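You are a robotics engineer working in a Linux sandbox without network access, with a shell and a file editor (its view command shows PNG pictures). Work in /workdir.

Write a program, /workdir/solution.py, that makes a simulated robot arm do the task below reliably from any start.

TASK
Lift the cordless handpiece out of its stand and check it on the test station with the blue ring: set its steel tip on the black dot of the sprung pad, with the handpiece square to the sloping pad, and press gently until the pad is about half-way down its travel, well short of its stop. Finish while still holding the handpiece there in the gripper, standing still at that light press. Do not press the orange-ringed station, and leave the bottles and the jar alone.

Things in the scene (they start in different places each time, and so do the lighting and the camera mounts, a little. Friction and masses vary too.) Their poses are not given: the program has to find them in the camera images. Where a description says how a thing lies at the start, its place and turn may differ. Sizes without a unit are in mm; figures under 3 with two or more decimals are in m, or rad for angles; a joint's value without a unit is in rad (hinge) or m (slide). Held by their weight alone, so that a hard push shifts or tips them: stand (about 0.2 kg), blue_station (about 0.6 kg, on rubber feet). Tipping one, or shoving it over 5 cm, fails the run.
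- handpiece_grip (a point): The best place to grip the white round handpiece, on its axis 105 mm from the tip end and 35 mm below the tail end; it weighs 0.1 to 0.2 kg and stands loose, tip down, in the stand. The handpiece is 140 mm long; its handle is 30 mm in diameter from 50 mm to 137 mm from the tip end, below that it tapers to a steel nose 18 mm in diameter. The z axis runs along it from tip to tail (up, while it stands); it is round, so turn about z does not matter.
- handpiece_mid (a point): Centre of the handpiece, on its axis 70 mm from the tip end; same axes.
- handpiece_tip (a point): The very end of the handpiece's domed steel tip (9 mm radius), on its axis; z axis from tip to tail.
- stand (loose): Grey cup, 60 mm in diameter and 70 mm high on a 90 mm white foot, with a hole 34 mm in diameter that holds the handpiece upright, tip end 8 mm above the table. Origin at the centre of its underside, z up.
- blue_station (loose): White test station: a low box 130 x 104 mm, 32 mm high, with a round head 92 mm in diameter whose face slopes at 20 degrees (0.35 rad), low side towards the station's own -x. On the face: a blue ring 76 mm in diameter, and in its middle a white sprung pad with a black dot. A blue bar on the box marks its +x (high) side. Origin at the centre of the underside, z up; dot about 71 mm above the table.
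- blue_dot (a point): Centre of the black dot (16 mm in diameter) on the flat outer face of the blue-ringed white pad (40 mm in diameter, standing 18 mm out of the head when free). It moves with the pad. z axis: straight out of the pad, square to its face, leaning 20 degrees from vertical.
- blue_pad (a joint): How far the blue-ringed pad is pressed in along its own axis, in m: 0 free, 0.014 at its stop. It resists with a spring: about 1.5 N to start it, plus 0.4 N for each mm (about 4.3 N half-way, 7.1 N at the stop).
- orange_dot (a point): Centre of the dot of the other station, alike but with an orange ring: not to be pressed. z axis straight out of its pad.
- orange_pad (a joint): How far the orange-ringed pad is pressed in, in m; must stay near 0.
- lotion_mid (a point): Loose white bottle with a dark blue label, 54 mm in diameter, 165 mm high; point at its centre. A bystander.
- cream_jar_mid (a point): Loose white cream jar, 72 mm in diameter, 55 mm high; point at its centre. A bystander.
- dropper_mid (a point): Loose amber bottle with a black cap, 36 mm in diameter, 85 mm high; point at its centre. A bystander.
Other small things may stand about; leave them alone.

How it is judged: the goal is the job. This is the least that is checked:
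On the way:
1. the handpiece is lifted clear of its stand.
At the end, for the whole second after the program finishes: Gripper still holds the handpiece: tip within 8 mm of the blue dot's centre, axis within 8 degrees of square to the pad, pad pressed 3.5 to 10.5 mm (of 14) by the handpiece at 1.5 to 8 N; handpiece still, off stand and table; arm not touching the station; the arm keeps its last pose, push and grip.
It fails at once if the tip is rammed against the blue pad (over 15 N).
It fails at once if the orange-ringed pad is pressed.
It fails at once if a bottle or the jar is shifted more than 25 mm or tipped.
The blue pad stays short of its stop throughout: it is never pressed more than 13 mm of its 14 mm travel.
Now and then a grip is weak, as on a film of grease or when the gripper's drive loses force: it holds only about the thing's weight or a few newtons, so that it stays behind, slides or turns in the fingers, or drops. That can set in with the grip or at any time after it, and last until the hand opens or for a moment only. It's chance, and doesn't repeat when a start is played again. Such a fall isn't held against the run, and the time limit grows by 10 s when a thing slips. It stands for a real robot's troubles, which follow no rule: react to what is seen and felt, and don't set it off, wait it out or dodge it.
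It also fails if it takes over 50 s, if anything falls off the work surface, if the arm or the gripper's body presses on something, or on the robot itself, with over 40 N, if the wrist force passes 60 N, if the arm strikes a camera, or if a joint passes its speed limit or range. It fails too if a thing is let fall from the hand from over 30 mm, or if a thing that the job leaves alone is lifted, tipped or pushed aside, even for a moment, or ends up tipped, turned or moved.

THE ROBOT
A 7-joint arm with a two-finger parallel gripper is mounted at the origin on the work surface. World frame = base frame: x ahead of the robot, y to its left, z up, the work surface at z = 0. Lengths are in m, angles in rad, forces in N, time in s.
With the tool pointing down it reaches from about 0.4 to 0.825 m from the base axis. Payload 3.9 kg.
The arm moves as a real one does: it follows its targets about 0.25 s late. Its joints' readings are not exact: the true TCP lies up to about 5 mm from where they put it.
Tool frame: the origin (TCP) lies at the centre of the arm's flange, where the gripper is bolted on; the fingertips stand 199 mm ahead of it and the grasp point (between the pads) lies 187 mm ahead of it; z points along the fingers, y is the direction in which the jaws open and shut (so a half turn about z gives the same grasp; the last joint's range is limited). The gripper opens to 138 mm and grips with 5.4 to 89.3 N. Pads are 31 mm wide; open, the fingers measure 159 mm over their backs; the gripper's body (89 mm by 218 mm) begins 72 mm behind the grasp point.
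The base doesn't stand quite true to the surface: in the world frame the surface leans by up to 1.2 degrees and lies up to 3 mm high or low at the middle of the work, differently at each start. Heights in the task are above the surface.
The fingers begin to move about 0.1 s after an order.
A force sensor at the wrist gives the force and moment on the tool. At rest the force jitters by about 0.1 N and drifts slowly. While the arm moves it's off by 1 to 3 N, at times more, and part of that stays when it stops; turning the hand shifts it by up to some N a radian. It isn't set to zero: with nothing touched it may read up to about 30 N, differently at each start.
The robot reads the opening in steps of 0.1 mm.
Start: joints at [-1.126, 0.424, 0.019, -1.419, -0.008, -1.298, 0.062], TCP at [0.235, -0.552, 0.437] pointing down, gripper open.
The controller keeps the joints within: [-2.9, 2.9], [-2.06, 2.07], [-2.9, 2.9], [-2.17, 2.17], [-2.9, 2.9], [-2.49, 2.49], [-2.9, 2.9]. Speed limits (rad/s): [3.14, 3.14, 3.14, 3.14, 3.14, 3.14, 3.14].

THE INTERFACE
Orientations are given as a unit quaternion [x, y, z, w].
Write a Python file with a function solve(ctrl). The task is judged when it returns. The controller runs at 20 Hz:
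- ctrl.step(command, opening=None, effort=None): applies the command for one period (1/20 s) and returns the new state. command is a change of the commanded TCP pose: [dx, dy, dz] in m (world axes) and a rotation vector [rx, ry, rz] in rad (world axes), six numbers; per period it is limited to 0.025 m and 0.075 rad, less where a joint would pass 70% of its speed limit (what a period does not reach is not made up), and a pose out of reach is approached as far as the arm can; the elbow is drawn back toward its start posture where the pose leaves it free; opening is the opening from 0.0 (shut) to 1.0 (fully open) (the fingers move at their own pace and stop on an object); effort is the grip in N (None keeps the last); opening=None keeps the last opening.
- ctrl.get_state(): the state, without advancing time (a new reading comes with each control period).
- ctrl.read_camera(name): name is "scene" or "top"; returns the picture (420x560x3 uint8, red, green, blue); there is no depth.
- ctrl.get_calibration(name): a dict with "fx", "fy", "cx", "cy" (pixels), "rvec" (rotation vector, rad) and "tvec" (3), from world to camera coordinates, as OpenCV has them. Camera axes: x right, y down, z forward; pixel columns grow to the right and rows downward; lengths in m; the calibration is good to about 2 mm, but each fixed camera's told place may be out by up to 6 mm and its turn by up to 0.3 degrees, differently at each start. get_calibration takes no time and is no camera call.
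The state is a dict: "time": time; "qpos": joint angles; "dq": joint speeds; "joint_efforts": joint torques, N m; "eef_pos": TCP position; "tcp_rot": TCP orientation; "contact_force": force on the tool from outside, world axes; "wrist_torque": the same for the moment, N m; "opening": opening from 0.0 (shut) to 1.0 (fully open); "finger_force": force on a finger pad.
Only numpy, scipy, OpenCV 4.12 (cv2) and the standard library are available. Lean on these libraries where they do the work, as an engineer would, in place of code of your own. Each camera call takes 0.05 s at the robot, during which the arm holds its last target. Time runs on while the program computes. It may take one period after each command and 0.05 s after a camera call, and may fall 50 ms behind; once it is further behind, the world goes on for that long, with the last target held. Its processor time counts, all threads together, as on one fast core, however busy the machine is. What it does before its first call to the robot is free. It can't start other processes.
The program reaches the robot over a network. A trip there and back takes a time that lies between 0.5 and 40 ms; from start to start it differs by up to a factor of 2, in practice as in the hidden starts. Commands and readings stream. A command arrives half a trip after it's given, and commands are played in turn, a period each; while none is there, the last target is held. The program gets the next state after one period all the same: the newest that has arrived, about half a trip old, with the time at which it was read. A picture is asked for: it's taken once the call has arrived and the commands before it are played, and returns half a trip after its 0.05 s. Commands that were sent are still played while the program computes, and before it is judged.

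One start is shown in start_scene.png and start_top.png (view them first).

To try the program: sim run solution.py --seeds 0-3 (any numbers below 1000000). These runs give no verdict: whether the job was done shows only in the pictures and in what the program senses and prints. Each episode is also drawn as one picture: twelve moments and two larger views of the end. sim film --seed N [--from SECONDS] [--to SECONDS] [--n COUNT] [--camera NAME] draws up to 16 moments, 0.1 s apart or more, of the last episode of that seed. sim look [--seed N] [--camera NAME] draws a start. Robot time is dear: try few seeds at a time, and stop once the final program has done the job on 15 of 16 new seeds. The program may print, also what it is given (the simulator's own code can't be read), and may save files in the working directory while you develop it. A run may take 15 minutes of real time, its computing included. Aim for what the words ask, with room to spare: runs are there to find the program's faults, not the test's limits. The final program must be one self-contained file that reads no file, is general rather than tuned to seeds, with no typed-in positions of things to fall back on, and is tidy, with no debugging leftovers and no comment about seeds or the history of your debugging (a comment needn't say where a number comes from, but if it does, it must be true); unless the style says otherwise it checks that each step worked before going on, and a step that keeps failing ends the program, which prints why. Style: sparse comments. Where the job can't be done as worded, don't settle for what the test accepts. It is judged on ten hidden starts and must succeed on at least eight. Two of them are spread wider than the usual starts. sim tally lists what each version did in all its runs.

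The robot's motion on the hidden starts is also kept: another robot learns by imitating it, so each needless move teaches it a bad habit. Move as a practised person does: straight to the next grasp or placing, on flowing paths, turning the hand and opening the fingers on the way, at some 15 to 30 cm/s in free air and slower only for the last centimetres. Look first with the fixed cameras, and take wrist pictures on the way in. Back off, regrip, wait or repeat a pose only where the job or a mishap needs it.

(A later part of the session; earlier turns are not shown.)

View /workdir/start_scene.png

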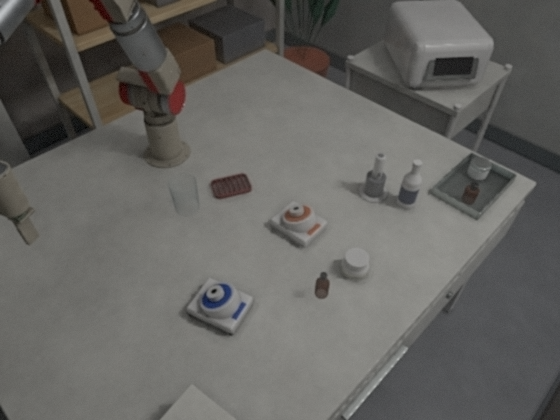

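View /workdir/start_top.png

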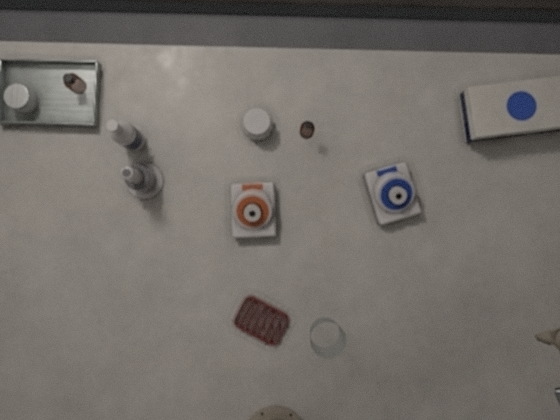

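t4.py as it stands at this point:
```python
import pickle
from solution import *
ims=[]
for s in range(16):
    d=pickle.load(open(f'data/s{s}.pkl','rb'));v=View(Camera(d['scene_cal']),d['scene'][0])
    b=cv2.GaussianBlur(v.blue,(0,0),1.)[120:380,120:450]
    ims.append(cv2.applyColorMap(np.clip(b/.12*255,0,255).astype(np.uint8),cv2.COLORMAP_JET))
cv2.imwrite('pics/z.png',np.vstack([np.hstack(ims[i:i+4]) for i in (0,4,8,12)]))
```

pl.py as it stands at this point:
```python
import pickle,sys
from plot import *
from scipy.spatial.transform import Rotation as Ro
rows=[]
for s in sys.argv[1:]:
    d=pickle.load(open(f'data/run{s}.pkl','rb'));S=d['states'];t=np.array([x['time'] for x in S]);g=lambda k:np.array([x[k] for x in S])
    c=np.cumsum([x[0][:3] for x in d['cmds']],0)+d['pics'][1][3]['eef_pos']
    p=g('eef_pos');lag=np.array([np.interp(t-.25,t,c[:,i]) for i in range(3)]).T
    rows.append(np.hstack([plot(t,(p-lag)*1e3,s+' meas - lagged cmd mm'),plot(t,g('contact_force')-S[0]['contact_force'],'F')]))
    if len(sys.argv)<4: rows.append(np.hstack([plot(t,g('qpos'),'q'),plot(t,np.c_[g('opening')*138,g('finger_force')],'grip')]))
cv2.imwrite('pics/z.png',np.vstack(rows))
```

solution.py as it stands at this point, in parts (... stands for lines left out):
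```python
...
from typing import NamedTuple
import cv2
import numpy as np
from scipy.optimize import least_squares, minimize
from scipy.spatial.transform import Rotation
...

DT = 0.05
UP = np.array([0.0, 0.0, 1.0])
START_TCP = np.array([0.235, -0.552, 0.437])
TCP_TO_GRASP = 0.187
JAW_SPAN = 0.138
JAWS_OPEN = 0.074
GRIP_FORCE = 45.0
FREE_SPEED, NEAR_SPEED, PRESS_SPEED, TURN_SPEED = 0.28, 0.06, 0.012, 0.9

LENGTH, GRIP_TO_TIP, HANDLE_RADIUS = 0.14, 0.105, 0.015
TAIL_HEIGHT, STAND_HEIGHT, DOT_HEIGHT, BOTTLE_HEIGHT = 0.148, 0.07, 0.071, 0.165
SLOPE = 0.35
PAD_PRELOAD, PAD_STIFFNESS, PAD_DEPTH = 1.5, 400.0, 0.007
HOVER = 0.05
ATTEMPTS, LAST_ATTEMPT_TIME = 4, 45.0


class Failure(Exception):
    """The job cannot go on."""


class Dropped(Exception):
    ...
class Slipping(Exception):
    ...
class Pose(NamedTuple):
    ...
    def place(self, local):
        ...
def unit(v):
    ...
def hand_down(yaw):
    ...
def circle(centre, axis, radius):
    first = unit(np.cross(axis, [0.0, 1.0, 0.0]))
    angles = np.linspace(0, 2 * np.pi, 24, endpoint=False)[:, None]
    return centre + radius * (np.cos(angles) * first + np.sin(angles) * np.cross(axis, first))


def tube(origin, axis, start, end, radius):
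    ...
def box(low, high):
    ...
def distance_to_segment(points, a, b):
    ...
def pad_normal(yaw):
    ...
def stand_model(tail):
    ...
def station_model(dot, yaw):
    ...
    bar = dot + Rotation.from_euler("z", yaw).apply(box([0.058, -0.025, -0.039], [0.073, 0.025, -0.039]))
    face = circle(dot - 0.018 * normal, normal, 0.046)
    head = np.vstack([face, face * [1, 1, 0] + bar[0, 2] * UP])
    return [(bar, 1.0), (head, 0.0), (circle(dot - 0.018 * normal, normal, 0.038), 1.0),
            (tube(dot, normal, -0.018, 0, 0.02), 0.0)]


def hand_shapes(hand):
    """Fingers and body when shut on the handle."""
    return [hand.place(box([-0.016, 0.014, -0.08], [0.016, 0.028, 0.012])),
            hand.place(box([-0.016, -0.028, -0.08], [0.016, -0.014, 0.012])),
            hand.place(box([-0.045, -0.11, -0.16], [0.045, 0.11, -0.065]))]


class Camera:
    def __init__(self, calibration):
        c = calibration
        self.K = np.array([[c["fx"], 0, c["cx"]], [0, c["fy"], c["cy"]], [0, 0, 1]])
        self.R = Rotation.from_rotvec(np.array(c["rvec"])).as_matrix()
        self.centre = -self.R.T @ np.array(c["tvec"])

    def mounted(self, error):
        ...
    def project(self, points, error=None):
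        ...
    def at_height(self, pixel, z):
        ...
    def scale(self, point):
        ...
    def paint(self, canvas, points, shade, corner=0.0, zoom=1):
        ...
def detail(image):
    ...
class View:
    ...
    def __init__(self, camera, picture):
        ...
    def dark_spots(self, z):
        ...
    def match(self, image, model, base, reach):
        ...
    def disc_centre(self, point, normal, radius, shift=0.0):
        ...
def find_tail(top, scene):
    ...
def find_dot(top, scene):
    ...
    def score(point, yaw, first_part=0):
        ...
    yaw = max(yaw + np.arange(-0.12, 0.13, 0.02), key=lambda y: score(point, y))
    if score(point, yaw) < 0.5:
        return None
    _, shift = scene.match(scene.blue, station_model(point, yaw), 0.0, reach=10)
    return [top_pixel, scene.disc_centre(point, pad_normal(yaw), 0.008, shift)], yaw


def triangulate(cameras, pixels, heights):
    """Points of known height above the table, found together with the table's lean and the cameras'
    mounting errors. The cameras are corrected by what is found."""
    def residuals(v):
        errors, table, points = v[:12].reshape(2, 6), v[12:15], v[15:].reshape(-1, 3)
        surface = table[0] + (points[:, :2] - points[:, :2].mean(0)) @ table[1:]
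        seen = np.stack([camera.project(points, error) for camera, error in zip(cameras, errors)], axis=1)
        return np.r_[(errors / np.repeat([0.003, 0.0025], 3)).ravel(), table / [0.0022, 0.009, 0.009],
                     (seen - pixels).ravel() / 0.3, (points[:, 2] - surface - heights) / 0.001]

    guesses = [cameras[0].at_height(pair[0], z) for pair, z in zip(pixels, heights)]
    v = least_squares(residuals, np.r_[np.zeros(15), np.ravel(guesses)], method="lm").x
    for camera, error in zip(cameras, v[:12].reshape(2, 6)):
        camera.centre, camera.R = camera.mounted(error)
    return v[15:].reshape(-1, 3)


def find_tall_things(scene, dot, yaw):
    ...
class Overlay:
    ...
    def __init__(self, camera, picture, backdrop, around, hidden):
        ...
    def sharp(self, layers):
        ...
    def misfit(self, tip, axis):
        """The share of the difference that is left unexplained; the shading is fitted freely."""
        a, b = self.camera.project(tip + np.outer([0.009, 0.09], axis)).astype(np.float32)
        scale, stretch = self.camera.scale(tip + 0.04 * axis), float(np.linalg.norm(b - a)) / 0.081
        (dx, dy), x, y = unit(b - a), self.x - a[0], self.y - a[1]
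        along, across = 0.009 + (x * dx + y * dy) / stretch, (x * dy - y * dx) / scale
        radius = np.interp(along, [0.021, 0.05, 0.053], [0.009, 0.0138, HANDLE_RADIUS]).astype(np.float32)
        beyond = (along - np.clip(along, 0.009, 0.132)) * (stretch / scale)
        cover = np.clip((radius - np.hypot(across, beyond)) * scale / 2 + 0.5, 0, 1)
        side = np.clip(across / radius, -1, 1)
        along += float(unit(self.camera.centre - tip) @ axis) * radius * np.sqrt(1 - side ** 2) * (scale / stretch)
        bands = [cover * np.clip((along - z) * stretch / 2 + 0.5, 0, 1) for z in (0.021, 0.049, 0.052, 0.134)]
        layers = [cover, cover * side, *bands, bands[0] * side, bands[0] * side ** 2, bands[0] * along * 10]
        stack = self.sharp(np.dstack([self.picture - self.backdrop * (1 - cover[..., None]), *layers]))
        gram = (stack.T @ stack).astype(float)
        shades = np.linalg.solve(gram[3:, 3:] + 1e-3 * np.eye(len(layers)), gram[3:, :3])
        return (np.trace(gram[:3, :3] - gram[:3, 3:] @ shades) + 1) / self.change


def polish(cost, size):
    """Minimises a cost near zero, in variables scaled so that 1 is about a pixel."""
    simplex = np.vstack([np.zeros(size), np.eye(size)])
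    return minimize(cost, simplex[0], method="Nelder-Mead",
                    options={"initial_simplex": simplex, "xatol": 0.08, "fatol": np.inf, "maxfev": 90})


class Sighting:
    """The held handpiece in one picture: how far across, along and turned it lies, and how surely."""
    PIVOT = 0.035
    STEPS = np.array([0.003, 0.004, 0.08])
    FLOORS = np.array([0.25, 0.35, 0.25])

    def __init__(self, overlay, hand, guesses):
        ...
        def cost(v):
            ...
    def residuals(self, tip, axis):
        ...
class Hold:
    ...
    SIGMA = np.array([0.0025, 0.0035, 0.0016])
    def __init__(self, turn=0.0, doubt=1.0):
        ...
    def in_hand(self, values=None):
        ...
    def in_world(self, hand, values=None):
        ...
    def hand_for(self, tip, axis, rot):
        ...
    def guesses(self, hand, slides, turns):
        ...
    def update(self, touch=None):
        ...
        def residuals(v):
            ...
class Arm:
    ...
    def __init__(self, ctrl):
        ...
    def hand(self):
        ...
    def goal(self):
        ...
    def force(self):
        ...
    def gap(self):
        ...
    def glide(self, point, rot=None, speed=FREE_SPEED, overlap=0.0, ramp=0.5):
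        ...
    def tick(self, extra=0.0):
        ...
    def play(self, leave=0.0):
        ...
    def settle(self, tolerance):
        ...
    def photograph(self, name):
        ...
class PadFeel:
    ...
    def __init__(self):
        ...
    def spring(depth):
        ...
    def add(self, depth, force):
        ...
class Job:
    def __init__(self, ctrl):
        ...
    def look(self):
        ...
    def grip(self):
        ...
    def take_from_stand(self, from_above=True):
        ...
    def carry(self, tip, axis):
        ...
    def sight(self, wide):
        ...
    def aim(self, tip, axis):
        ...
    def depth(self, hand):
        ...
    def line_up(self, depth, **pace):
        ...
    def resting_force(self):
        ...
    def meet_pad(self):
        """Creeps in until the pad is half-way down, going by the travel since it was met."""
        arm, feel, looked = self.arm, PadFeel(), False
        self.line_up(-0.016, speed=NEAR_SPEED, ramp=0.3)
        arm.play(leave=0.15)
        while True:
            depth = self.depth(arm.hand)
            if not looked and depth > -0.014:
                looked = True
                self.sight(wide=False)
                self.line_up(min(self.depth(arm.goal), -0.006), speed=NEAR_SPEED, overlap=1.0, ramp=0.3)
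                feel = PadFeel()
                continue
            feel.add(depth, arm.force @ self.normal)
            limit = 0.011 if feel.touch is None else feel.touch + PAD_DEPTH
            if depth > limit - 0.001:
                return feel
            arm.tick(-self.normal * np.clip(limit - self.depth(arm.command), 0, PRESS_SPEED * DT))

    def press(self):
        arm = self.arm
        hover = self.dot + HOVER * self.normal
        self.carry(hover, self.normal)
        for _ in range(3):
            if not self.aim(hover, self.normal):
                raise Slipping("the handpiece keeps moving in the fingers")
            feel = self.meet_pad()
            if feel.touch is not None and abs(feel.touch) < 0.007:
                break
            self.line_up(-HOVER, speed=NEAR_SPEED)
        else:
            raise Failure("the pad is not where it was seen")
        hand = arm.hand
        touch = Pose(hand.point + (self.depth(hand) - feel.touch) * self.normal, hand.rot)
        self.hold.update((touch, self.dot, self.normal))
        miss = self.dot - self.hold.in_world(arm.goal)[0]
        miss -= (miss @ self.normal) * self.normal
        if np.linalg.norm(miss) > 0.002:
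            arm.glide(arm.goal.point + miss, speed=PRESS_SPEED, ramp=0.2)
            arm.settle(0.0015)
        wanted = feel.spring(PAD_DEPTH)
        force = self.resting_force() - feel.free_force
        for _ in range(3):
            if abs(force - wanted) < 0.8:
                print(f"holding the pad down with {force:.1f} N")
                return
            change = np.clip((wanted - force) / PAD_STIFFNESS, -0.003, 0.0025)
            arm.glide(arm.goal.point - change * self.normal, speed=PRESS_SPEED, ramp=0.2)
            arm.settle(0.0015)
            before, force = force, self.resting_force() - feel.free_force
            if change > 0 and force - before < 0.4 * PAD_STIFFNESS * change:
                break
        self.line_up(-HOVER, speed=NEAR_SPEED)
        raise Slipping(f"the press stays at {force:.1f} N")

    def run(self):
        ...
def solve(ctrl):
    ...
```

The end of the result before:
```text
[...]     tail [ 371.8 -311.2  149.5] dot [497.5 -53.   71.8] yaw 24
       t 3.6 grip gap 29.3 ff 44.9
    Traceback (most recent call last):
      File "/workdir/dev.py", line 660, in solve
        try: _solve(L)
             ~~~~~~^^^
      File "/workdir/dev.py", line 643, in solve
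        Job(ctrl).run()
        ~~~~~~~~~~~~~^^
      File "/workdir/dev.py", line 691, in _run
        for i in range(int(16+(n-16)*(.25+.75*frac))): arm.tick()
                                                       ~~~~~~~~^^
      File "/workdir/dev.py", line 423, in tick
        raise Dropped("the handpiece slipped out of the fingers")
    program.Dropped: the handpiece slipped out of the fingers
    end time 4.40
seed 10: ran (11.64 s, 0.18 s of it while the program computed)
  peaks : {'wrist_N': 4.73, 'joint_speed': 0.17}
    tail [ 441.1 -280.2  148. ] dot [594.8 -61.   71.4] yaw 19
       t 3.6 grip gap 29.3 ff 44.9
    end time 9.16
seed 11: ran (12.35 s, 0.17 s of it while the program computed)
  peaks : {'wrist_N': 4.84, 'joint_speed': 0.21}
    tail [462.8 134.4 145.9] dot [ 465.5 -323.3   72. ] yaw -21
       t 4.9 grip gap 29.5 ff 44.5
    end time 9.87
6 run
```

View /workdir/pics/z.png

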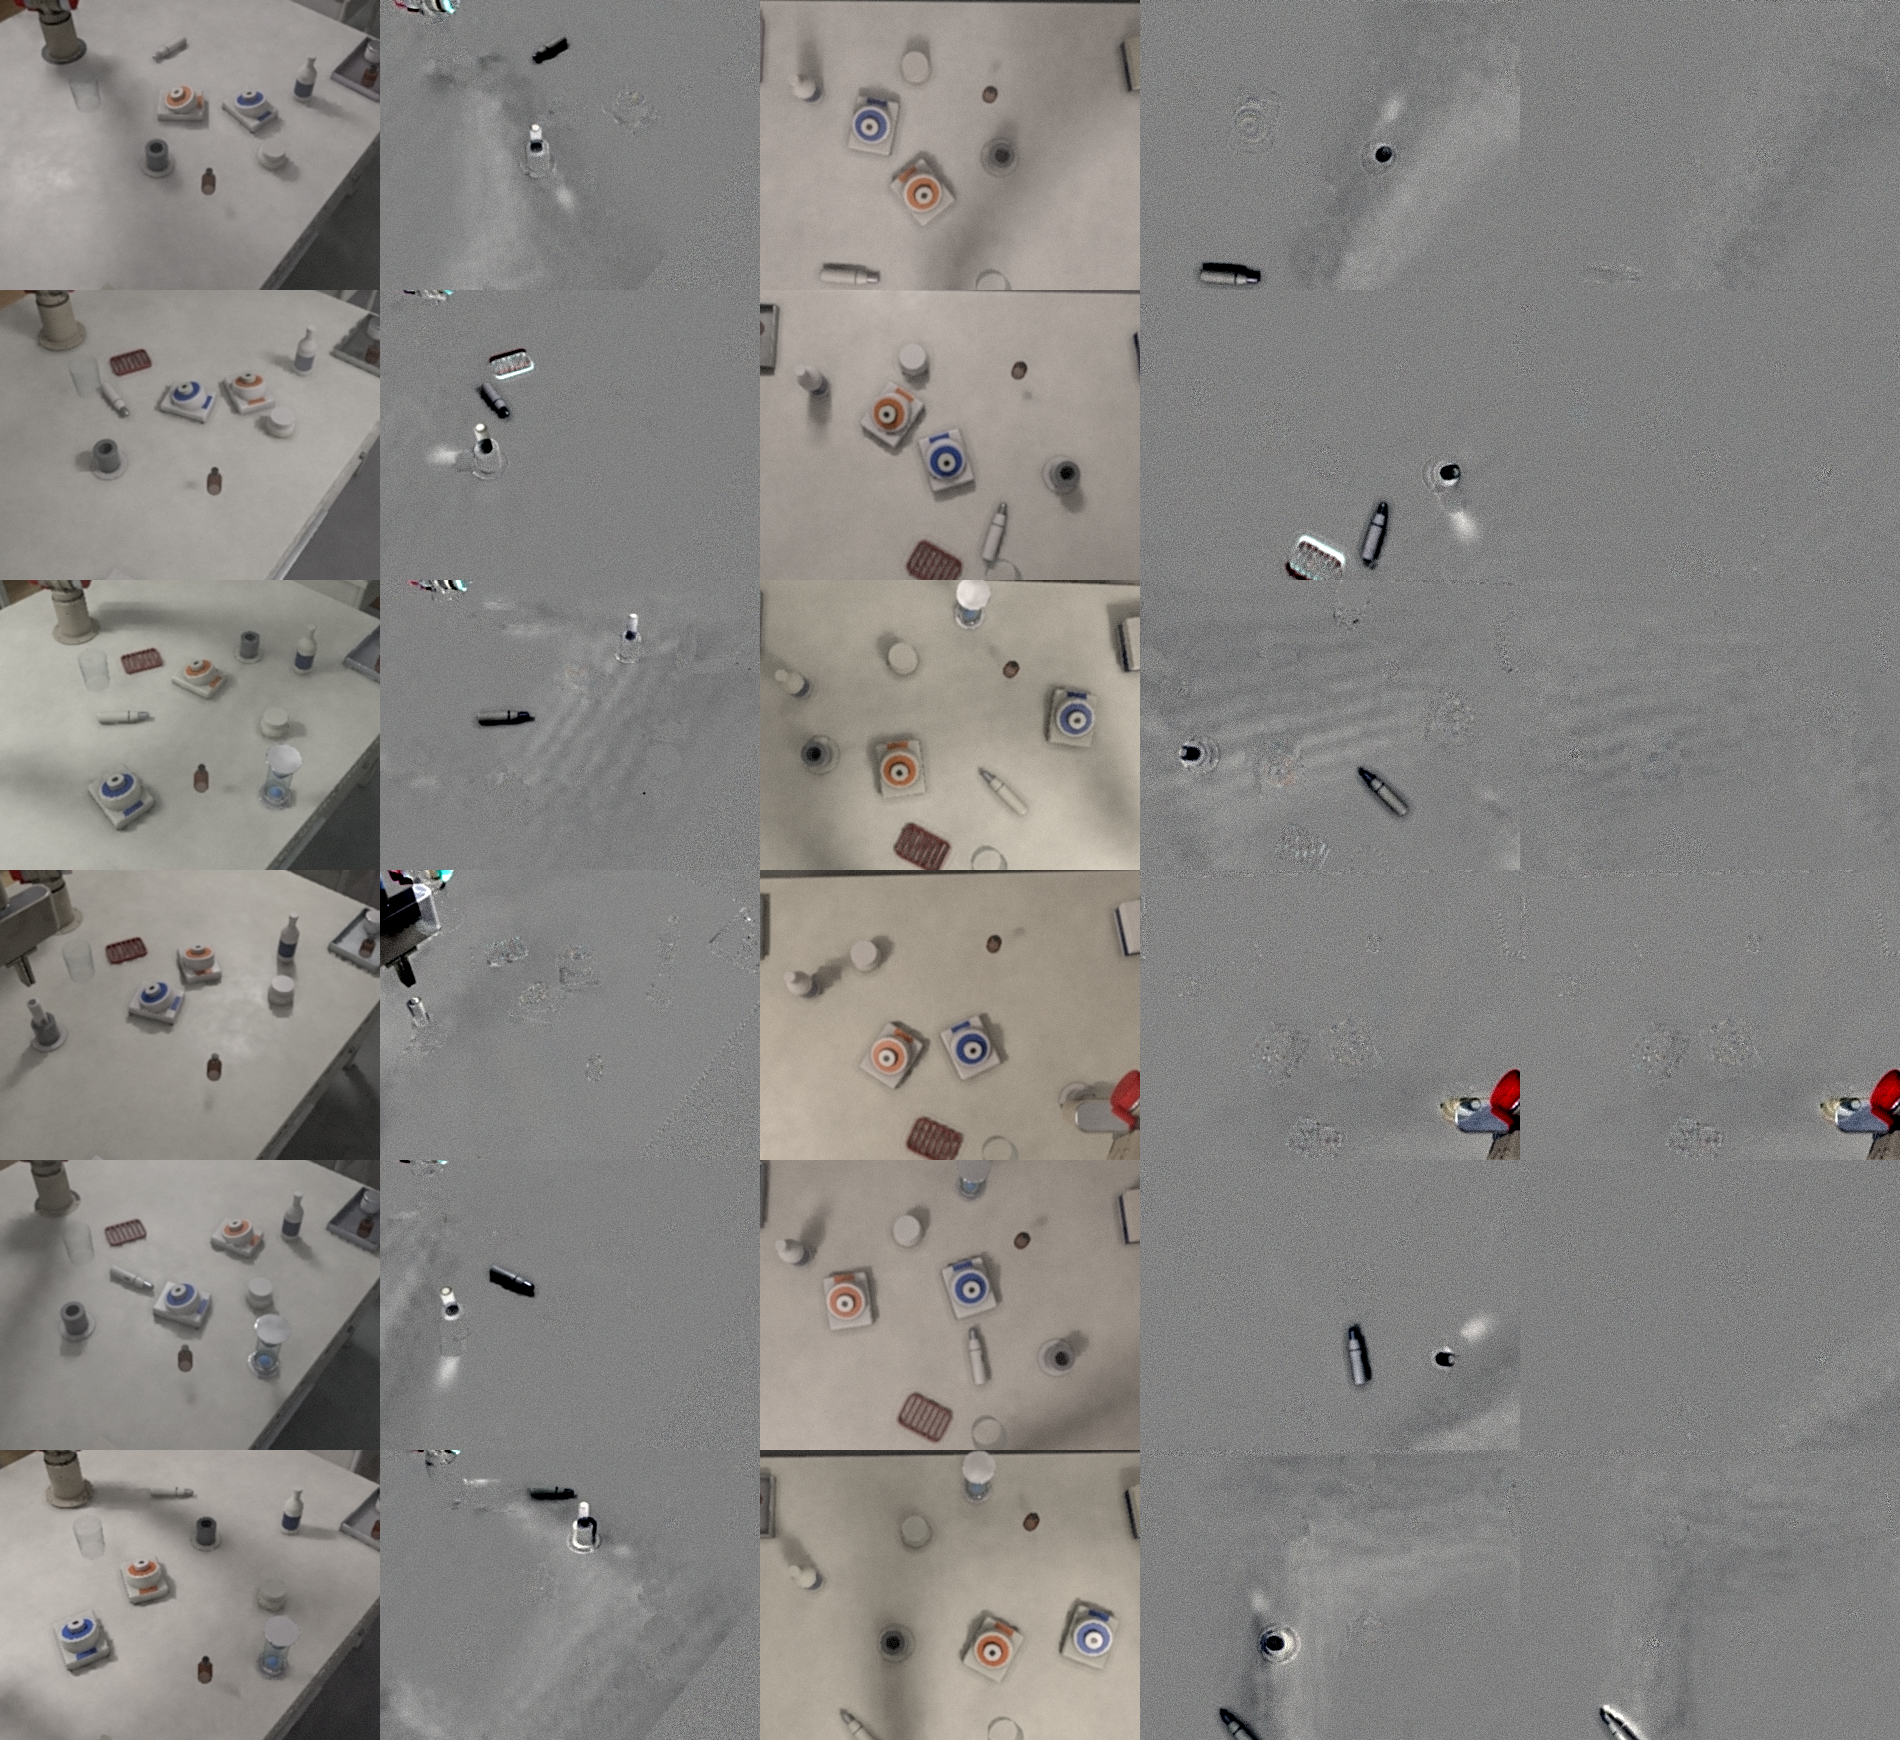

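```bash
cd /workdir; python3 - <<'E'
import pickle,numpy as np,glob
np.set_printoptions(precision=4,suppress=True,linewidth=200)
d=pickle.load(open('/workdir/data/run9.pkl','rb'))
for s in d['states']:
    if 3.2<s['time']<4.6: print('%.2f z %.1f gap %.1f ff %.1f'%(s['time'],s['eef_pos'][2]*1e3-187,s['opening']*138,s['finger_force']),(s['contact_force']-d['states'][50]['contact_force']).round(1))
from scipy.spatial.transform import Rotation as Ro
from scipy.optimize import least_squares
S=sum([pickle.load(open(f,'rb'))['states'][::12] for f in glob.glob('data/run*.pkl')],[])
Q=np.array([s['qpos'] for s in S]);P=np.array([s['eef_pos'] for s in S])
def fk(Q,L):
    R=Ro.identity(len(Q));p=0
    for i,(a,sg) in enumerate(zip('zyzyzyz',[1,1,1,-1,1,-1,1])):
        R=R*Ro.from_euler(a,sg*Q[:,i]);p=p+R.apply(L[i])
    return p,R
def mk(v):
    L=np.zeros((7,3));L[0]=v[0:3];L[2]=v[3:6];L[4]=v[6:9];L[6,2]=v[9];L[1,1]=v[10];L[3,1]=v[11];L[5,1]=v[12];L[5,0]=v[13];return L
r=least_squares(lambda v:np.r_[(fk(Q,mk(v))[0]-P).ravel(),v*1e-4],np.zeros(14));print(mk(r.x),np.abs(r.fun).max())
E
```

```text
3.25 z 116.4 gap 74.1 ff 0.0 [-0.2 -0.5 -0.8]
3.30 z 115.9 gap 74.1 ff 0.0 [-0.5 -1.1 -0.6]
3.35 z 115.5 gap 72.9 ff 0.0 [-0.7 -1.2 -0.4]
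3.40 z 115.1 gap 64.8 ff 0.0 [-0.5 -1.4 -0.8]
3.45 z 114.9 gap 53.0 ff 0.0 [-0.7 -1.2 -0.9]
3.50 z 114.6 gap 40.0 ff 0.0 [-0.6 -1.2 -0.6]
3.55 z 114.4 gap 29.3 ff 45.0 [ 0.1 -0.8  0.2]
3.60 z 114.4 gap 29.3 ff 44.9 [-0.2 -1.   1.3]
3.65 z 114.3 gap 29.3 ff 44.9 [-0.1 -0.8  2.5]
3.70 z 114.3 gap 29.3 ff 44.9 [-0.2 -1.1  3.5]
3.75 z 113.9 gap 29.6 ff 12.2 [-0.3 -1.4  0.4]
3.80 z 113.5 gap 29.6 ff 8.4 [-0.2 -1.4 -0.3]
3.85 z 113.4 gap 29.6 ff 8.1 [-0.2 -1.6  0.1]
3.90 z 113.4 gap 29.6 ff 8.0 [-0.2 -1.6 -1.3]
3.95 z 113.9 gap 29.6 ff 8.0 [-0.3 -1.6 -1.9]
4.00 z 114.9 gap 29.6 ff 8.0 [-0.1 -0.9 -1.5]
4.05 z 116.4 gap 29.6 ff 8.0 [-0.1 -1.2 -2.6]
4.10 z 119.6 gap 29.6 ff 8.0 [-0.9 -2.1 -3.6]
4.15 z 125.3 gap 29.6 ff 8.0 [-0.5 -1.  -2.2]
4.20 z 132.5 gap 29.6 ff 8.0 [-0.9 -0.3 -1. ]
4.25 z 140.6 gap 29.6 ff 8.0 [-0.  -1.3 -1.7]
4.30 z 149.4 gap 29.6 ff 8.0 [-0.9 -1.  -1.1]
4.35 z 158.9 gap 29.2 ff 7.9 [-0.5 -0.3 -1.3]
4.40 z 169.0 gap 12.6 ff 0.0 [-0.7 -0.9 -0.5]
4.45 z 179.2 gap 4.4 ff 0.0 [ 0.5 -0.5 -1. ]
4.50 z 189.3 gap 1.5 ff 0.0 [-1.  -0.1 -0.1]
4.55 z 198.8 gap 0.6 ff 0.0 [-0.4 -1.   1.4]
[[ 0.      0.0328  0.2339]
 [ 0.      0.0328  0.    ]
 [ 0.     -0.0285  0.5019]
 [ 0.     -0.0285  0.    ]
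 [-0.     -0.0207  0.4061]
 [ 0.     -0.0207  0.    ]
 [ 0.      0.      0.1441]] 5.0189999878450676e-05
```

```bash
cd /workdir; python3 - <<'E'
s=open('solution.py').read()
def rep(a,b,n=1):
    global s
    assert s.count(a)>=1,a
    s=s.replace(a,b,n)
rep('''GRIP_FORCE = 45.0
''','''GRIP_FORCE, LIGHT_GRIP, HARD_GRIP = 45.0, 8.0, 85.0
SHOULDER, WRIST_TO_GRASP = np.array([0.0, 0.0, 0.234]), 0.331
''')
rep('''PAD_PRELOAD, PAD_STIFFNESS, PAD_DEPTH = 1.5, 400.0, 0.007
HOVER = 0.05
ATTEMPTS, LAST_ATTEMPT_TIME = 4, 45.0
''','''PAD_PRELOAD, PAD_STIFFNESS, HALF_WAY = 1.5, 400.0, 0.007
GIVE = 0.0006
HOVER, TRAVEL_HEIGHT = 0.05, 0.25
ATTEMPTS = 4
''')
rep('''class Sighting:''','''def find_lying(views, backdrops, z, hidden):
    """Grip point and axis of the handpiece lying at about height z, or None."""
    def explained(overlays, middle, yaw):
        axis = np.array([np.cos(yaw), np.sin(yaw), 0])
        return sum(1 - overlay.misfit(middle - LENGTH / 2 * axis, axis) for overlay in overlays) / len(overlays)

    camera = views[0].camera
    change = detail(cv2.GaussianBlur(views[0].grey - backdrops[0].grey, (0, 0), 1.0)) ** 2
    for points in hidden:
        camera.paint(change, points, 0.0)
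    density = cv2.GaussianBlur(change, (0, 0), 10)
    peaks = np.argwhere((density == cv2.dilate(density, np.ones((41, 41)))) & (density > 0.02 * density.max()))
    pixels = np.dstack(np.mgrid[:change.shape[0], :change.shape[1]][::-1]).reshape(-1, 2)
    strong = change.ravel() > 0.1 * density.max() * 0.05
    pixels, weights = pixels[strong], np.sqrt(change.ravel()[strong])
    best, found = 0.3, None
    for peak in sorted(peaks, key=lambda p: -density[tuple(p)])[:4]:
        centre = peak[::-1]
        for _ in range(3):
            near = np.linalg.norm(pixels - centre, axis=1) < 36
            centre = np.average(pixels[near], axis=0, weights=weights[near] ** 2)
        middle = camera.at_height(centre, z)
        longest = np.linalg.eigh(np.cov(pixels[near].T, aweights=weights[near] ** 2))[1][:, 1]
        along = unit(camera.at_height(centre + longest, z) - middle)
        across, yaw = np.cross(UP, along), np.arctan2(along[1], along[0])
        around = middle + np.outer([-0.095, 0.095], along).repeat(2, axis=0) + np.outer([-0.02, 0.02] * 2, across)
        overlays = [Overlay(v.camera, v.picture, b.picture, around, hidden) for v, b in zip(views, backdrops)]
        guesses = [(middle + a * along + c * across, yaw + flip + turn) for a in np.arange(-0.02, 0.021, 0.01)
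                   for c in np.arange(-0.012, 0.013, 0.004) for turn in (-0.1, 0, 0.1) for flip in (0, np.pi)]
        for flip in (0, 1):
            start, heading = max(guesses[flip::2], key=lambda guess: explained(overlays[:1], *guess))
            fit = polish(lambda v: -explained(overlays, start + 0.003 * v[:3], heading + 0.05 * v[3]), 4)
            if -fit.fun > best:
                axis = Rotation.from_euler("z", heading + 0.05 * fit.x[3]).apply([1, 0, 0])
                best, found = -fit.fun, (start + 0.003 * fit.x[:3] + (GRIP_TO_TIP - LENGTH / 2) * axis, axis)
            print('      ',peak,round(-fit.fun,2),start+.003*fit.x[:3],round(np.degrees(heading+.05*fit.x[3])))
    return found


class Sighting:''')
rep('feel.touch + PAD_DEPTH','feel.touch + HALF_WAY + GIVE')
rep('feel.spring(PAD_DEPTH)','feel.spring(HALF_WAY)')
open('solution.py','w').write(s)
E
cat > t5.py <<'E'
import pickle,time,glob,sys
from solution import *
np.set_printoptions(precision=3,suppress=True)
ims=[]
for f in sorted(glob.glob('data/drop*.pkl')):
    d=pickle.load(open(f,'rb'));N=d['notes'][0];V=[];B=[]
    for n in ('top','scene'):
        cam=Camera(d['cal'][n]);cam.centre,cam.R=N['cams'][n];P=[p[1] for p in d['pics'] if p[0]==n]
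        V.append(View(cam,P[-1]));B.append(View(cam,P[0]))
    t=time.process_time();r=find_lying(V,B,N['tail'][2]-.133,[tube(N['tail'],UP,-.148,0,.035)]);print(f,r,'%.2f'%(time.process_time()-t))
    tile=np.zeros((400,800,3),np.uint8)
    if r:
      for i,v in enumerate(V):
        tip=r[0]-.105*r[1];c=np.rint(v.camera.project(tip+.07*r[1]))
        p=cv2.resize(np.clip(cv2.getRectSubPix(v.picture,(80,80),tuple(c+.5))[...,::-1]*1.5,0,255).astype(np.uint8),None,fx=5,fy=5,interpolation=cv2.INTER_CUBIC)
        for q,col in zip((v.camera.project(np.array([tip,tip+.14*r[1]]))-c+39.5)*5,((0,0,255),(0,255,0))): cv2.circle(p,tuple(q.round().astype(int).tolist()),3,col,-1)
        tile[:,400*i:400*i+400]=p
    ims.append(tile)
if len(ims)%2: ims.append(ims[0]*0)
cv2.imwrite('pics/z.png',np.vstack([np.hstack(ims[i:i+2]) for i in range(0,len(ims),2)]))
E
OMP_NUM_THREADS=1 OPENBLAS_NUM_THREADS=1 python3 t5.py
```

View /workdir/pics/z.png

```text
       [397 559] 0.22 [ 0.123 -0.675  0.019] -161
       [397 559] 0.2 [ 0.117 -0.68   0.009] 28
       [327 559] 0.1 [ 0.262 -0.668  0.014] 167
       [327 559] 0.11 [ 0.235 -0.656  0.017] 342
       [249 309] 0.35 [ 0.447 -0.077  0.01 ] -169
       [249 309] 0.28 [ 0.418 -0.08   0.006] 9
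       [ 21 492] 0.11 [ 0.952 -0.46   0.204] 102
       [ 21 492] 0.05 [ 1.022 -0.517  0.026] 280
data/drop10.pkl (array([ 0.412, -0.084,  0.01 ]), array([-0.983, -0.186,  0.   ])) 0.78
       [419 417] 0.31 [ 0.073 -0.331 -0.007] 117
       [419 417] 0.23 [ 0.081 -0.335  0.009] 291
       [332 559] 0.22 [ 0.256 -0.637  0.02 ] -144
       [332 559] 0.22 [ 0.282 -0.643  0.015] 2
       [330 182] 0.42 [ 0.256  0.239 -0.004] -135
       [330 182] 0.36 [0.25  0.228 0.002] 49
       [265 241] 0.17 [0.461 0.099 0.002] 166
       [265 241] 0.17 [ 0.437  0.108 -0.007] 344
data/drop11.pkl (array([ 0.232,  0.214, -0.004]), array([-0.709, -0.705,  0.   ])) 0.93
       [403 559] 0.26 [ 0.113 -0.67   0.018] -188
       [403 559] 0.29 [ 0.152 -0.668  0.016] -2
       [346 559] 0.13 [ 0.27  -0.652  0.029] -180
       [346 559] 0.14 [ 0.266 -0.657  0.019] 8
       [335 198] 0.4 [0.28  0.222 0.01 ] 84
       [335 198] 0.4 [0.284 0.228 0.013] 259
       [327 168] 0.4 [0.28  0.222 0.01 ] 84
       [327 168] 0.4 [0.283 0.228 0.012] 260
data/drop6.pkl (array([0.277, 0.194, 0.012]), array([-0.179, -0.984,  0.   ])) 0.69
       [316 267] 0.11 [0.29  0.037 0.022] 147
       [316 267] 0.11 [0.276 0.047 0.014] 326
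       [312 327] 0.29 [ 0.35  -0.097  0.017] 163
       [312 327] 0.26 [ 0.334 -0.094 -0.008] 346
       [346 559] 0.3 [ 0.291 -0.615 -0.001] -143
       [346 559] 0.29 [ 0.26  -0.635  0.005] 35
       [419 430] 0.09 [ 0.116 -0.317  0.013] 77
       [419 430] 0.09 [ 0.117 -0.312  0.011] 260
data/drop7.pkl None 0.87
       [419 559] 0.21 [ 0.155 -0.686  0.012] -178
       [419 559] 0.25 [ 0.191 -0.624  0.125] 4
       [342 559] 0.11 [ 0.27  -0.681  0.013] 176
       [342 559] 0.11 [ 0.225 -0.677  0.018] 349
       [259 321] 0.38 [ 0.422 -0.158  0.008] 51
       [259 321] 0.51 [ 0.434 -0.141  0.007] 227
       [330 263] -0.59 [0.294 0.02  0.014] 77
       [330 263] -0.98 [ 0.257  0.018 -0.015] 254
data/drop8.pkl (array([ 0.41 , -0.167,  0.007]), array([-0.684, -0.73 ,  0.   ])) 0.84
       [383 444] 0.13 [ 0.15  -0.419  0.018] 68
       [383 444] 0.14 [ 0.166 -0.375  0.012] 248
       [316 505] 0.1 [ 0.319 -0.554 -0.011] 143
       [316 505] 0.09 [ 0.329 -0.546  0.017] 325
       [326 559] 0.05 [ 0.327 -0.543  0.015] 81
       [326 559] 0.06 [ 0.295 -0.577  0.024] 254
       [311 408] 0.06 [ 0.302 -0.359  0.026] 77
       [311 408] 0.04 [ 0.311 -0.319  0.021] 256
data/drop9.pkl None 1.07
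```

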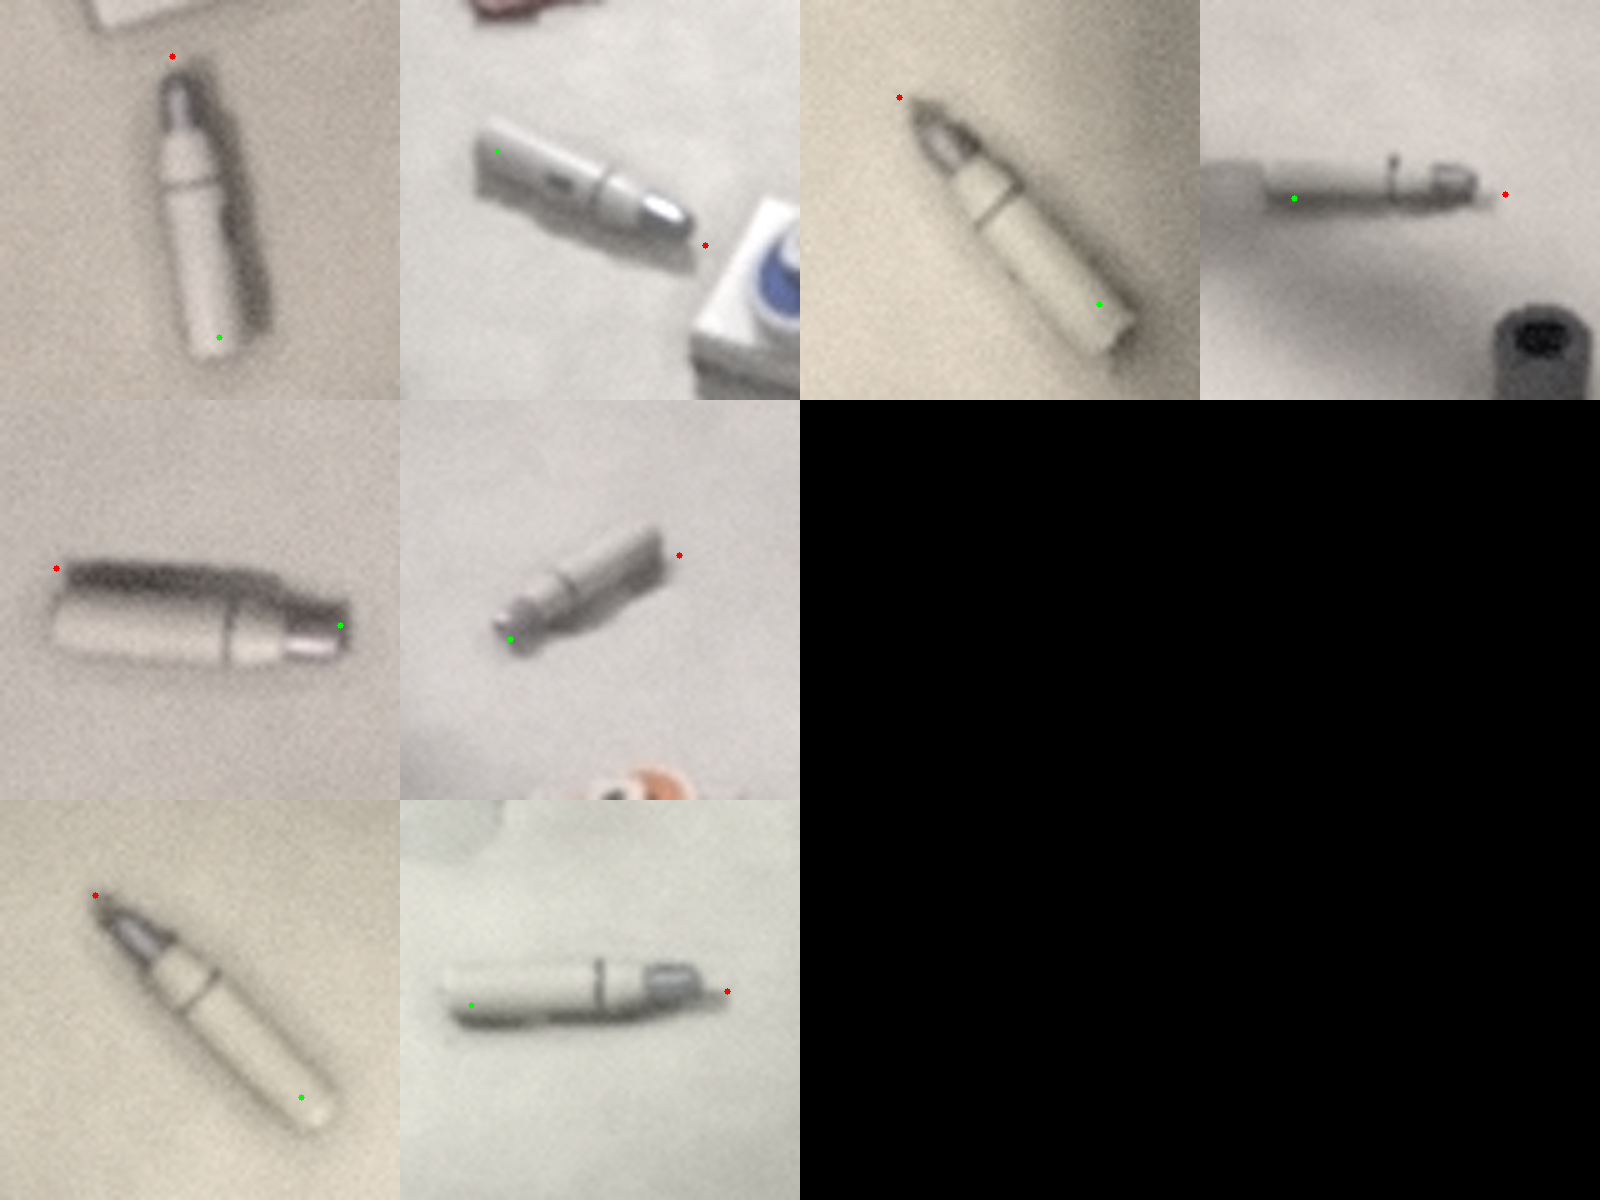

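```bash
cd /workdir; python3 - <<'E'
s=open('solution.py').read()
a=s.index('def find_lying');b=s.index('class Sighting:')
s=s[:a]+s[b:]
s=s.replace('''def hand_shapes(hand):''','''def lying_model(grip, yaw):
    axis = np.array([np.cos(yaw), np.sin(yaw), 0])
    tip = grip - GRIP_TO_TIP * axis
    taper = np.vstack([circle(tip + 0.028 * axis, axis, 0.0105), circle(tip + 0.05 * axis, axis, 0.0138)])
    shade = np.vstack([circle(tip + 0.01 * axis, UP, 0.011), tube(tip, axis, 0.05, LENGTH, 0.019)]) - 0.004 * UP
    parts = [(tube(tip, axis, 0.002, 0.028, 0.009), 0.65), (taper, 1.05), (tube(tip, axis, 0.05, 0.052, 0.015), 0.6),
             (tube(tip, axis, 0.052, 0.138, HANDLE_RADIUS), 1.05)]
    return [(shade, 0.85)] + parts


def hand_shapes(hand):''')
s=s.replace('''    def __init__(self, calibration):''','''    def __init__(self, calibration):''')
s=s.replace('unit(np.cross(axis, [0.0, 1.0, 0.0]))','unit(np.cross(axis, np.eye(3)[np.argmin(np.abs(axis))]))')
# paint bands from the camera's far end
s=s.replace('''def triangulate(''','''def find_lying(top, scene, backdrop, z):
    """Grip point and axis of the handpiece lying with its axis at about height z, or None."""
    def score(middle, yaw, reach):
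        grip = middle + (GRIP_TO_TIP - LENGTH / 2) * np.array([np.cos(yaw), np.sin(yaw), 0])
        likeness, shift = top.match(top.grey, lying_model(grip, yaw, top.camera), 1.0, reach)
        return likeness, yaw, *(top.camera.at_height(top.camera.project(p) + shift, z) for p in (middle, grip))

    change = cv2.GaussianBlur(np.minimum(np.abs(detail(top.grey - backdrop.grey)), 0.1) ** 2, (0, 0), 10)
    peaks = np.argwhere((change == cv2.dilate(change, np.ones((41, 41)))) & (change > 1.5 * np.median(change)))
    places = [top.camera.at_height(peak[::-1], z) for peak in sorted(peaks, key=lambda p: -change[tuple(p)])]
    best, found = 0.0, None
    for place in [p for p in places if 0.2 < np.hypot(p[0], p[1]) < 0.95][:6]:
        _, yaw, middle, _ = max((score(place, y, 24) for y in np.arange(0, 2 * np.pi, 0.12)), key=lambda r: r[0])
        above, yaw, _, grip = max((score(middle, y, 2) for y in yaw + np.arange(-0.09, 0.1, 0.03)), key=lambda r: r[0])
        aside, sh = scene.match(scene.grey, lying_model(grip, yaw, scene.camera), 1.0, reach=4)
        print('    ',place,round(above,2),round(aside,2),sh,round(np.degrees(yaw)),round(score(middle,yaw+np.pi,6)[0],2))
        if above + aside > best:
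            best, found = above + aside, (grip, np.array([np.cos(yaw), np.sin(yaw), 0]))
    return found


def triangulate(''')
s=s.replace('def lying_model(grip, yaw):','def lying_model(grip, yaw, camera):')
s=s.replace('''    return [(shade, 0.85)] + parts''','''    return [(shade, 0.85)] + (parts if (camera.centre - grip) @ axis > 0 else parts[::-1])''')
open('solution.py','w').write(s)
t=open('t5.py').read().replace("find_lying(V,B,N['tail'][2]-.133,[tube(N['tail'],UP,-.148,0,.035)])","find_lying(*V,B[0],N['tail'][2]-.133)");open('t5.py','w').write(t)
E
export OMP_NUM_THREADS=1 OPENBLAS_NUM_THREADS=1; python3 t5.py
cat > t6.py <<'E'
import pickle,itertools,numpy as np
src=open('solution.py').read()
D=[pickle.load(open(f'data/run{s}.pkl','rb')) for s in range(6)]
for prof,bands in [("[0.021, 0.05, 0.053], [0.009, 0.0138, HANDLE_RADIUS]","(0.021, 0.049, 0.052, 0.134)"),("[0.027, 0.05, 0.053], [0.009, 0.0138, HANDLE_RADIUS]","(0.028, 0.049, 0.052, 0.134)"),("[0.027, 0.029, 0.05], [0.009, 0.011, HANDLE_RADIUS]","(0.028, 0.049, 0.052, 0.134)"),("[0.027, 0.029, 0.05], [0.009, 0.011, HANDLE_RADIUS]","(0.028, 0.05, 0.053, 0.134)"),("[0.027, 0.029, 0.05], [0.009, 0.0105, 0.015]","(0.028, 0.048, 0.051, 0.134)"),("[0.025, 0.027, 0.05], [0.009, 0.0105, 0.015]","(0.026, 0.049, 0.052, 0.134)"),("[0.029, 0.031, 0.05], [0.009, 0.011, 0.015]","(0.03, 0.049, 0.052, 0.134)")]:
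    G={};exec(src.replace("[0.021, 0.05, 0.053], [0.009, 0.0138, HANDLE_RADIUS]",prof).replace("(0.021, 0.049, 0.052, 0.134)",bands),G);globals().update({k:v for k,v in G.items() if k[0]!='_'})
    out=[]
    for d in D:
        N=d['notes'][0];cam=Camera(d['cal']['scene']);cam.centre,cam.R=N['cams']['scene'];P=[p for p in d['pics'] if p[0]=='scene']
        for _,im,a,b in P[1:3]:
            R=Rotation.from_quat(b['tcp_rot']);hand=Pose((a['eef_pos']+b['eef_pos'])/2+R.apply([0,0,.187]),R);h=Hold();gs=h.guesses(hand,[0],[0])
            o=Overlay(cam,im,P[0][1],np.array([t for t,_ in h.guesses(hand,[.01],[-.1,.1])]+[hand.point]),hand_shapes(hand)+[tube(N['tail'],UP,-.078,0,.018)])
            s=Sighting(o,hand,gs);out.append(np.r_[s.misfit,s.found])
    out=np.array(out);print(prof,bands,'misfit %.3f'%np.exp(np.log(out[:,0]).mean()),'mean',out[:,1:].mean(0).round(2),'pair rms',np.sqrt(((out[::2,1:]-out[1::2,1:])**2).mean(0)).round(2),'turn sd %.2f'%out[:,3].std())
E
python3 t6.py
```

View /workdir/pics/z.png

```text
     [ 0.125 -0.699  0.015] 0.32 0.02 [-4  3] 273 0.18
     [ 0.437 -0.292  0.015] 0.36 0.17 [-2 -1] 215 0.07
     [ 0.256 -0.653  0.015] 0.32 0.02 [-4  4] 45 0.06
     [ 0.459 -0.083  0.015] 0.43 0.23 [-2  2] 191 0.21
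data/drop10.pkl (array([ 0.402, -0.085,  0.015]), array([-0.982, -0.187,  0.   ])) 0.39
     [ 0.07  -0.359  0.013] 0.27 0.09 [1 4] 129 0.09
     [0.463 0.146 0.013] 0.31 0.13 [ 3 -3] 60 0.07
     [ 0.264 -0.657  0.013] 0.4 0.07 [2 0] 100 0.05
     [0.274 0.246 0.013] 0.49 0.38 [0 0] 222 0.25
     [ 0.816 -0.442  0.013] 0.4 0.06 [-4 -2] 7 0.19
     [ 0.769 -0.199  0.013] 0.36 0.17 [ 0 -3] 28 0.12
data/drop11.pkl (array([0.215, 0.201, 0.013]), array([-0.746, -0.666,  0.   ])) 0.58
     [ 0.253 -0.682  0.015] 0.31 0.04 [-4  1] 45 0.05
     [ 0.113 -0.678  0.015] 0.39 0.01 [-4  1] 270 0.2
     [0.276 0.196 0.015] 0.37 0.36 [-2 -1] 91 0.13
     [ 0.564 -0.137  0.015] 0.25 0.13 [-4 -1] 320 0.07
     [0.671 0.187 0.015] 0.28 0.14 [2 4] 45 0.11
     [ 0.768 -0.444  0.015] 0.37 0.07 [1 3] 7 0.21
data/drop6.pkl (array([0.273, 0.263, 0.015]), array([-0.019,  1.   ,  0.   ])) 0.59
     [ 0.497 -0.269  0.014] 0.3 0.12 [-2 -1] 351 0.09
     [0.308 0.036 0.014] 0.23 0.28 [0 0] 235 0.11
     [ 0.373 -0.109  0.014] 0.59 0.49 [0 0] 163 0.21
     [ 0.269 -0.64   0.014] 0.33 0.04 [ 2 -2] 272 0.17
     [0.5   0.021 0.014] 0.21 0.14 [-1  2] 223 0.04
     [0.745 0.51  0.014] 0.32 0.18 [0 0] 103 0.09
data/drop7.pkl (array([ 0.321, -0.088,  0.014]), array([-0.958,  0.287,  0.   ])) 0.59
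     [ 0.252 -0.682  0.012] 0.3 0.01 [ 1 -1] 45 0.07
     [ 0.127 -0.702  0.012] 0.37 0.0 [-4  0] 270 0.2
     [0.505 0.314 0.012] 0.29 0.09 [1 4] 26 0.08
     [ 0.45  -0.123  0.012] 0.44 0.43 [ 1 -2] 229 0.13
     [0.282 0.03  0.012] 0.25 0.11 [1 3] 337 0.19
     [0.488 0.113 0.012] 0.24 0.13 [-3  4] 136 0.07
data/drop8.pkl (array([ 0.401, -0.181,  0.012]), array([-0.661, -0.75 ,  0.   ])) 0.58
     [ 0.269 -0.513  0.017] 0.3 0.09 [-3 -2] 162 0.13
     [ 0.15  -0.394  0.017] 0.27 0.03 [4 2] 70 0.16
     [ 0.347 -0.45   0.017] 0.26 0.06 [-3 -4] 309 0.07
     [ 0.355 -0.329  0.017] 0.2 0.12 [-1  3] 7 0.12
     [ 0.274 -0.669  0.017] 0.22 0.13 [0 4] 225 0.09
     [0.297 0.046 0.017] 0.23 0.15 [-4 -4] 335 0.24
data/drop9.pkl (array([ 0.186, -0.503,  0.017]), array([-0.949,  0.316,  0.   ])) 0.58
[0.021, 0.05, 0.053], [0.009, 0.0138, HANDLE_RADIUS] (0.021, 0.049, 0.052, 0.134) misfit 0.206 mean [-0.18  0.31  0.15] pair rms [0.17 0.16 0.29] turn sd 0.25
[0.027, 0.05, 0.053], [0.009, 0.0138, HANDLE_RADIUS] (0.028, 0.049, 0.052, 0.134) misfit 0.213 mean [-0.22  0.1   0.18] pair rms [0.18 0.4  0.29] turn sd 0.24
[0.027, 0.029, 0.05], [0.009, 0.011, HANDLE_RADIUS] (0.028, 0.049, 0.052, 0.134) misfit 0.194 mean [-0.16  0.26  0.13] pair rms [0.19 0.29 0.19] turn sd 0.20
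[0.027, 0.029, 0.05], [0.009, 0.011, HANDLE_RADIUS] (0.028, 0.05, 0.053, 0.134) misfit 0.190 mean [-0.17  0.28  0.14] pair rms [0.17 0.15 0.21] turn sd 0.21
[0.027, 0.029, 0.05], [0.009, 0.0105, 0.015] (0.028, 0.048, 0.051, 0.134) misfit 0.197 mean [-0.17  0.13  0.15] pair rms [0.18 0.33 0.23] turn sd 0.23
[0.025, 0.027, 0.05], [0.009, 0.0105, 0.015] (0.026, 0.049, 0.052, 0.134) misfit 0.191 mean [-0.17  0.36  0.14] pair rms [0.16 0.17 0.25] turn sd 0.25
[0.029, 0.031, 0.05], [0.009, 0.011, 0.015] (0.03, 0.049, 0.052, 0.134) misfit 0.200 mean [-0.17  0.09  0.16] pair rms [0.17 0.49 0.19] turn sd 0.19
```

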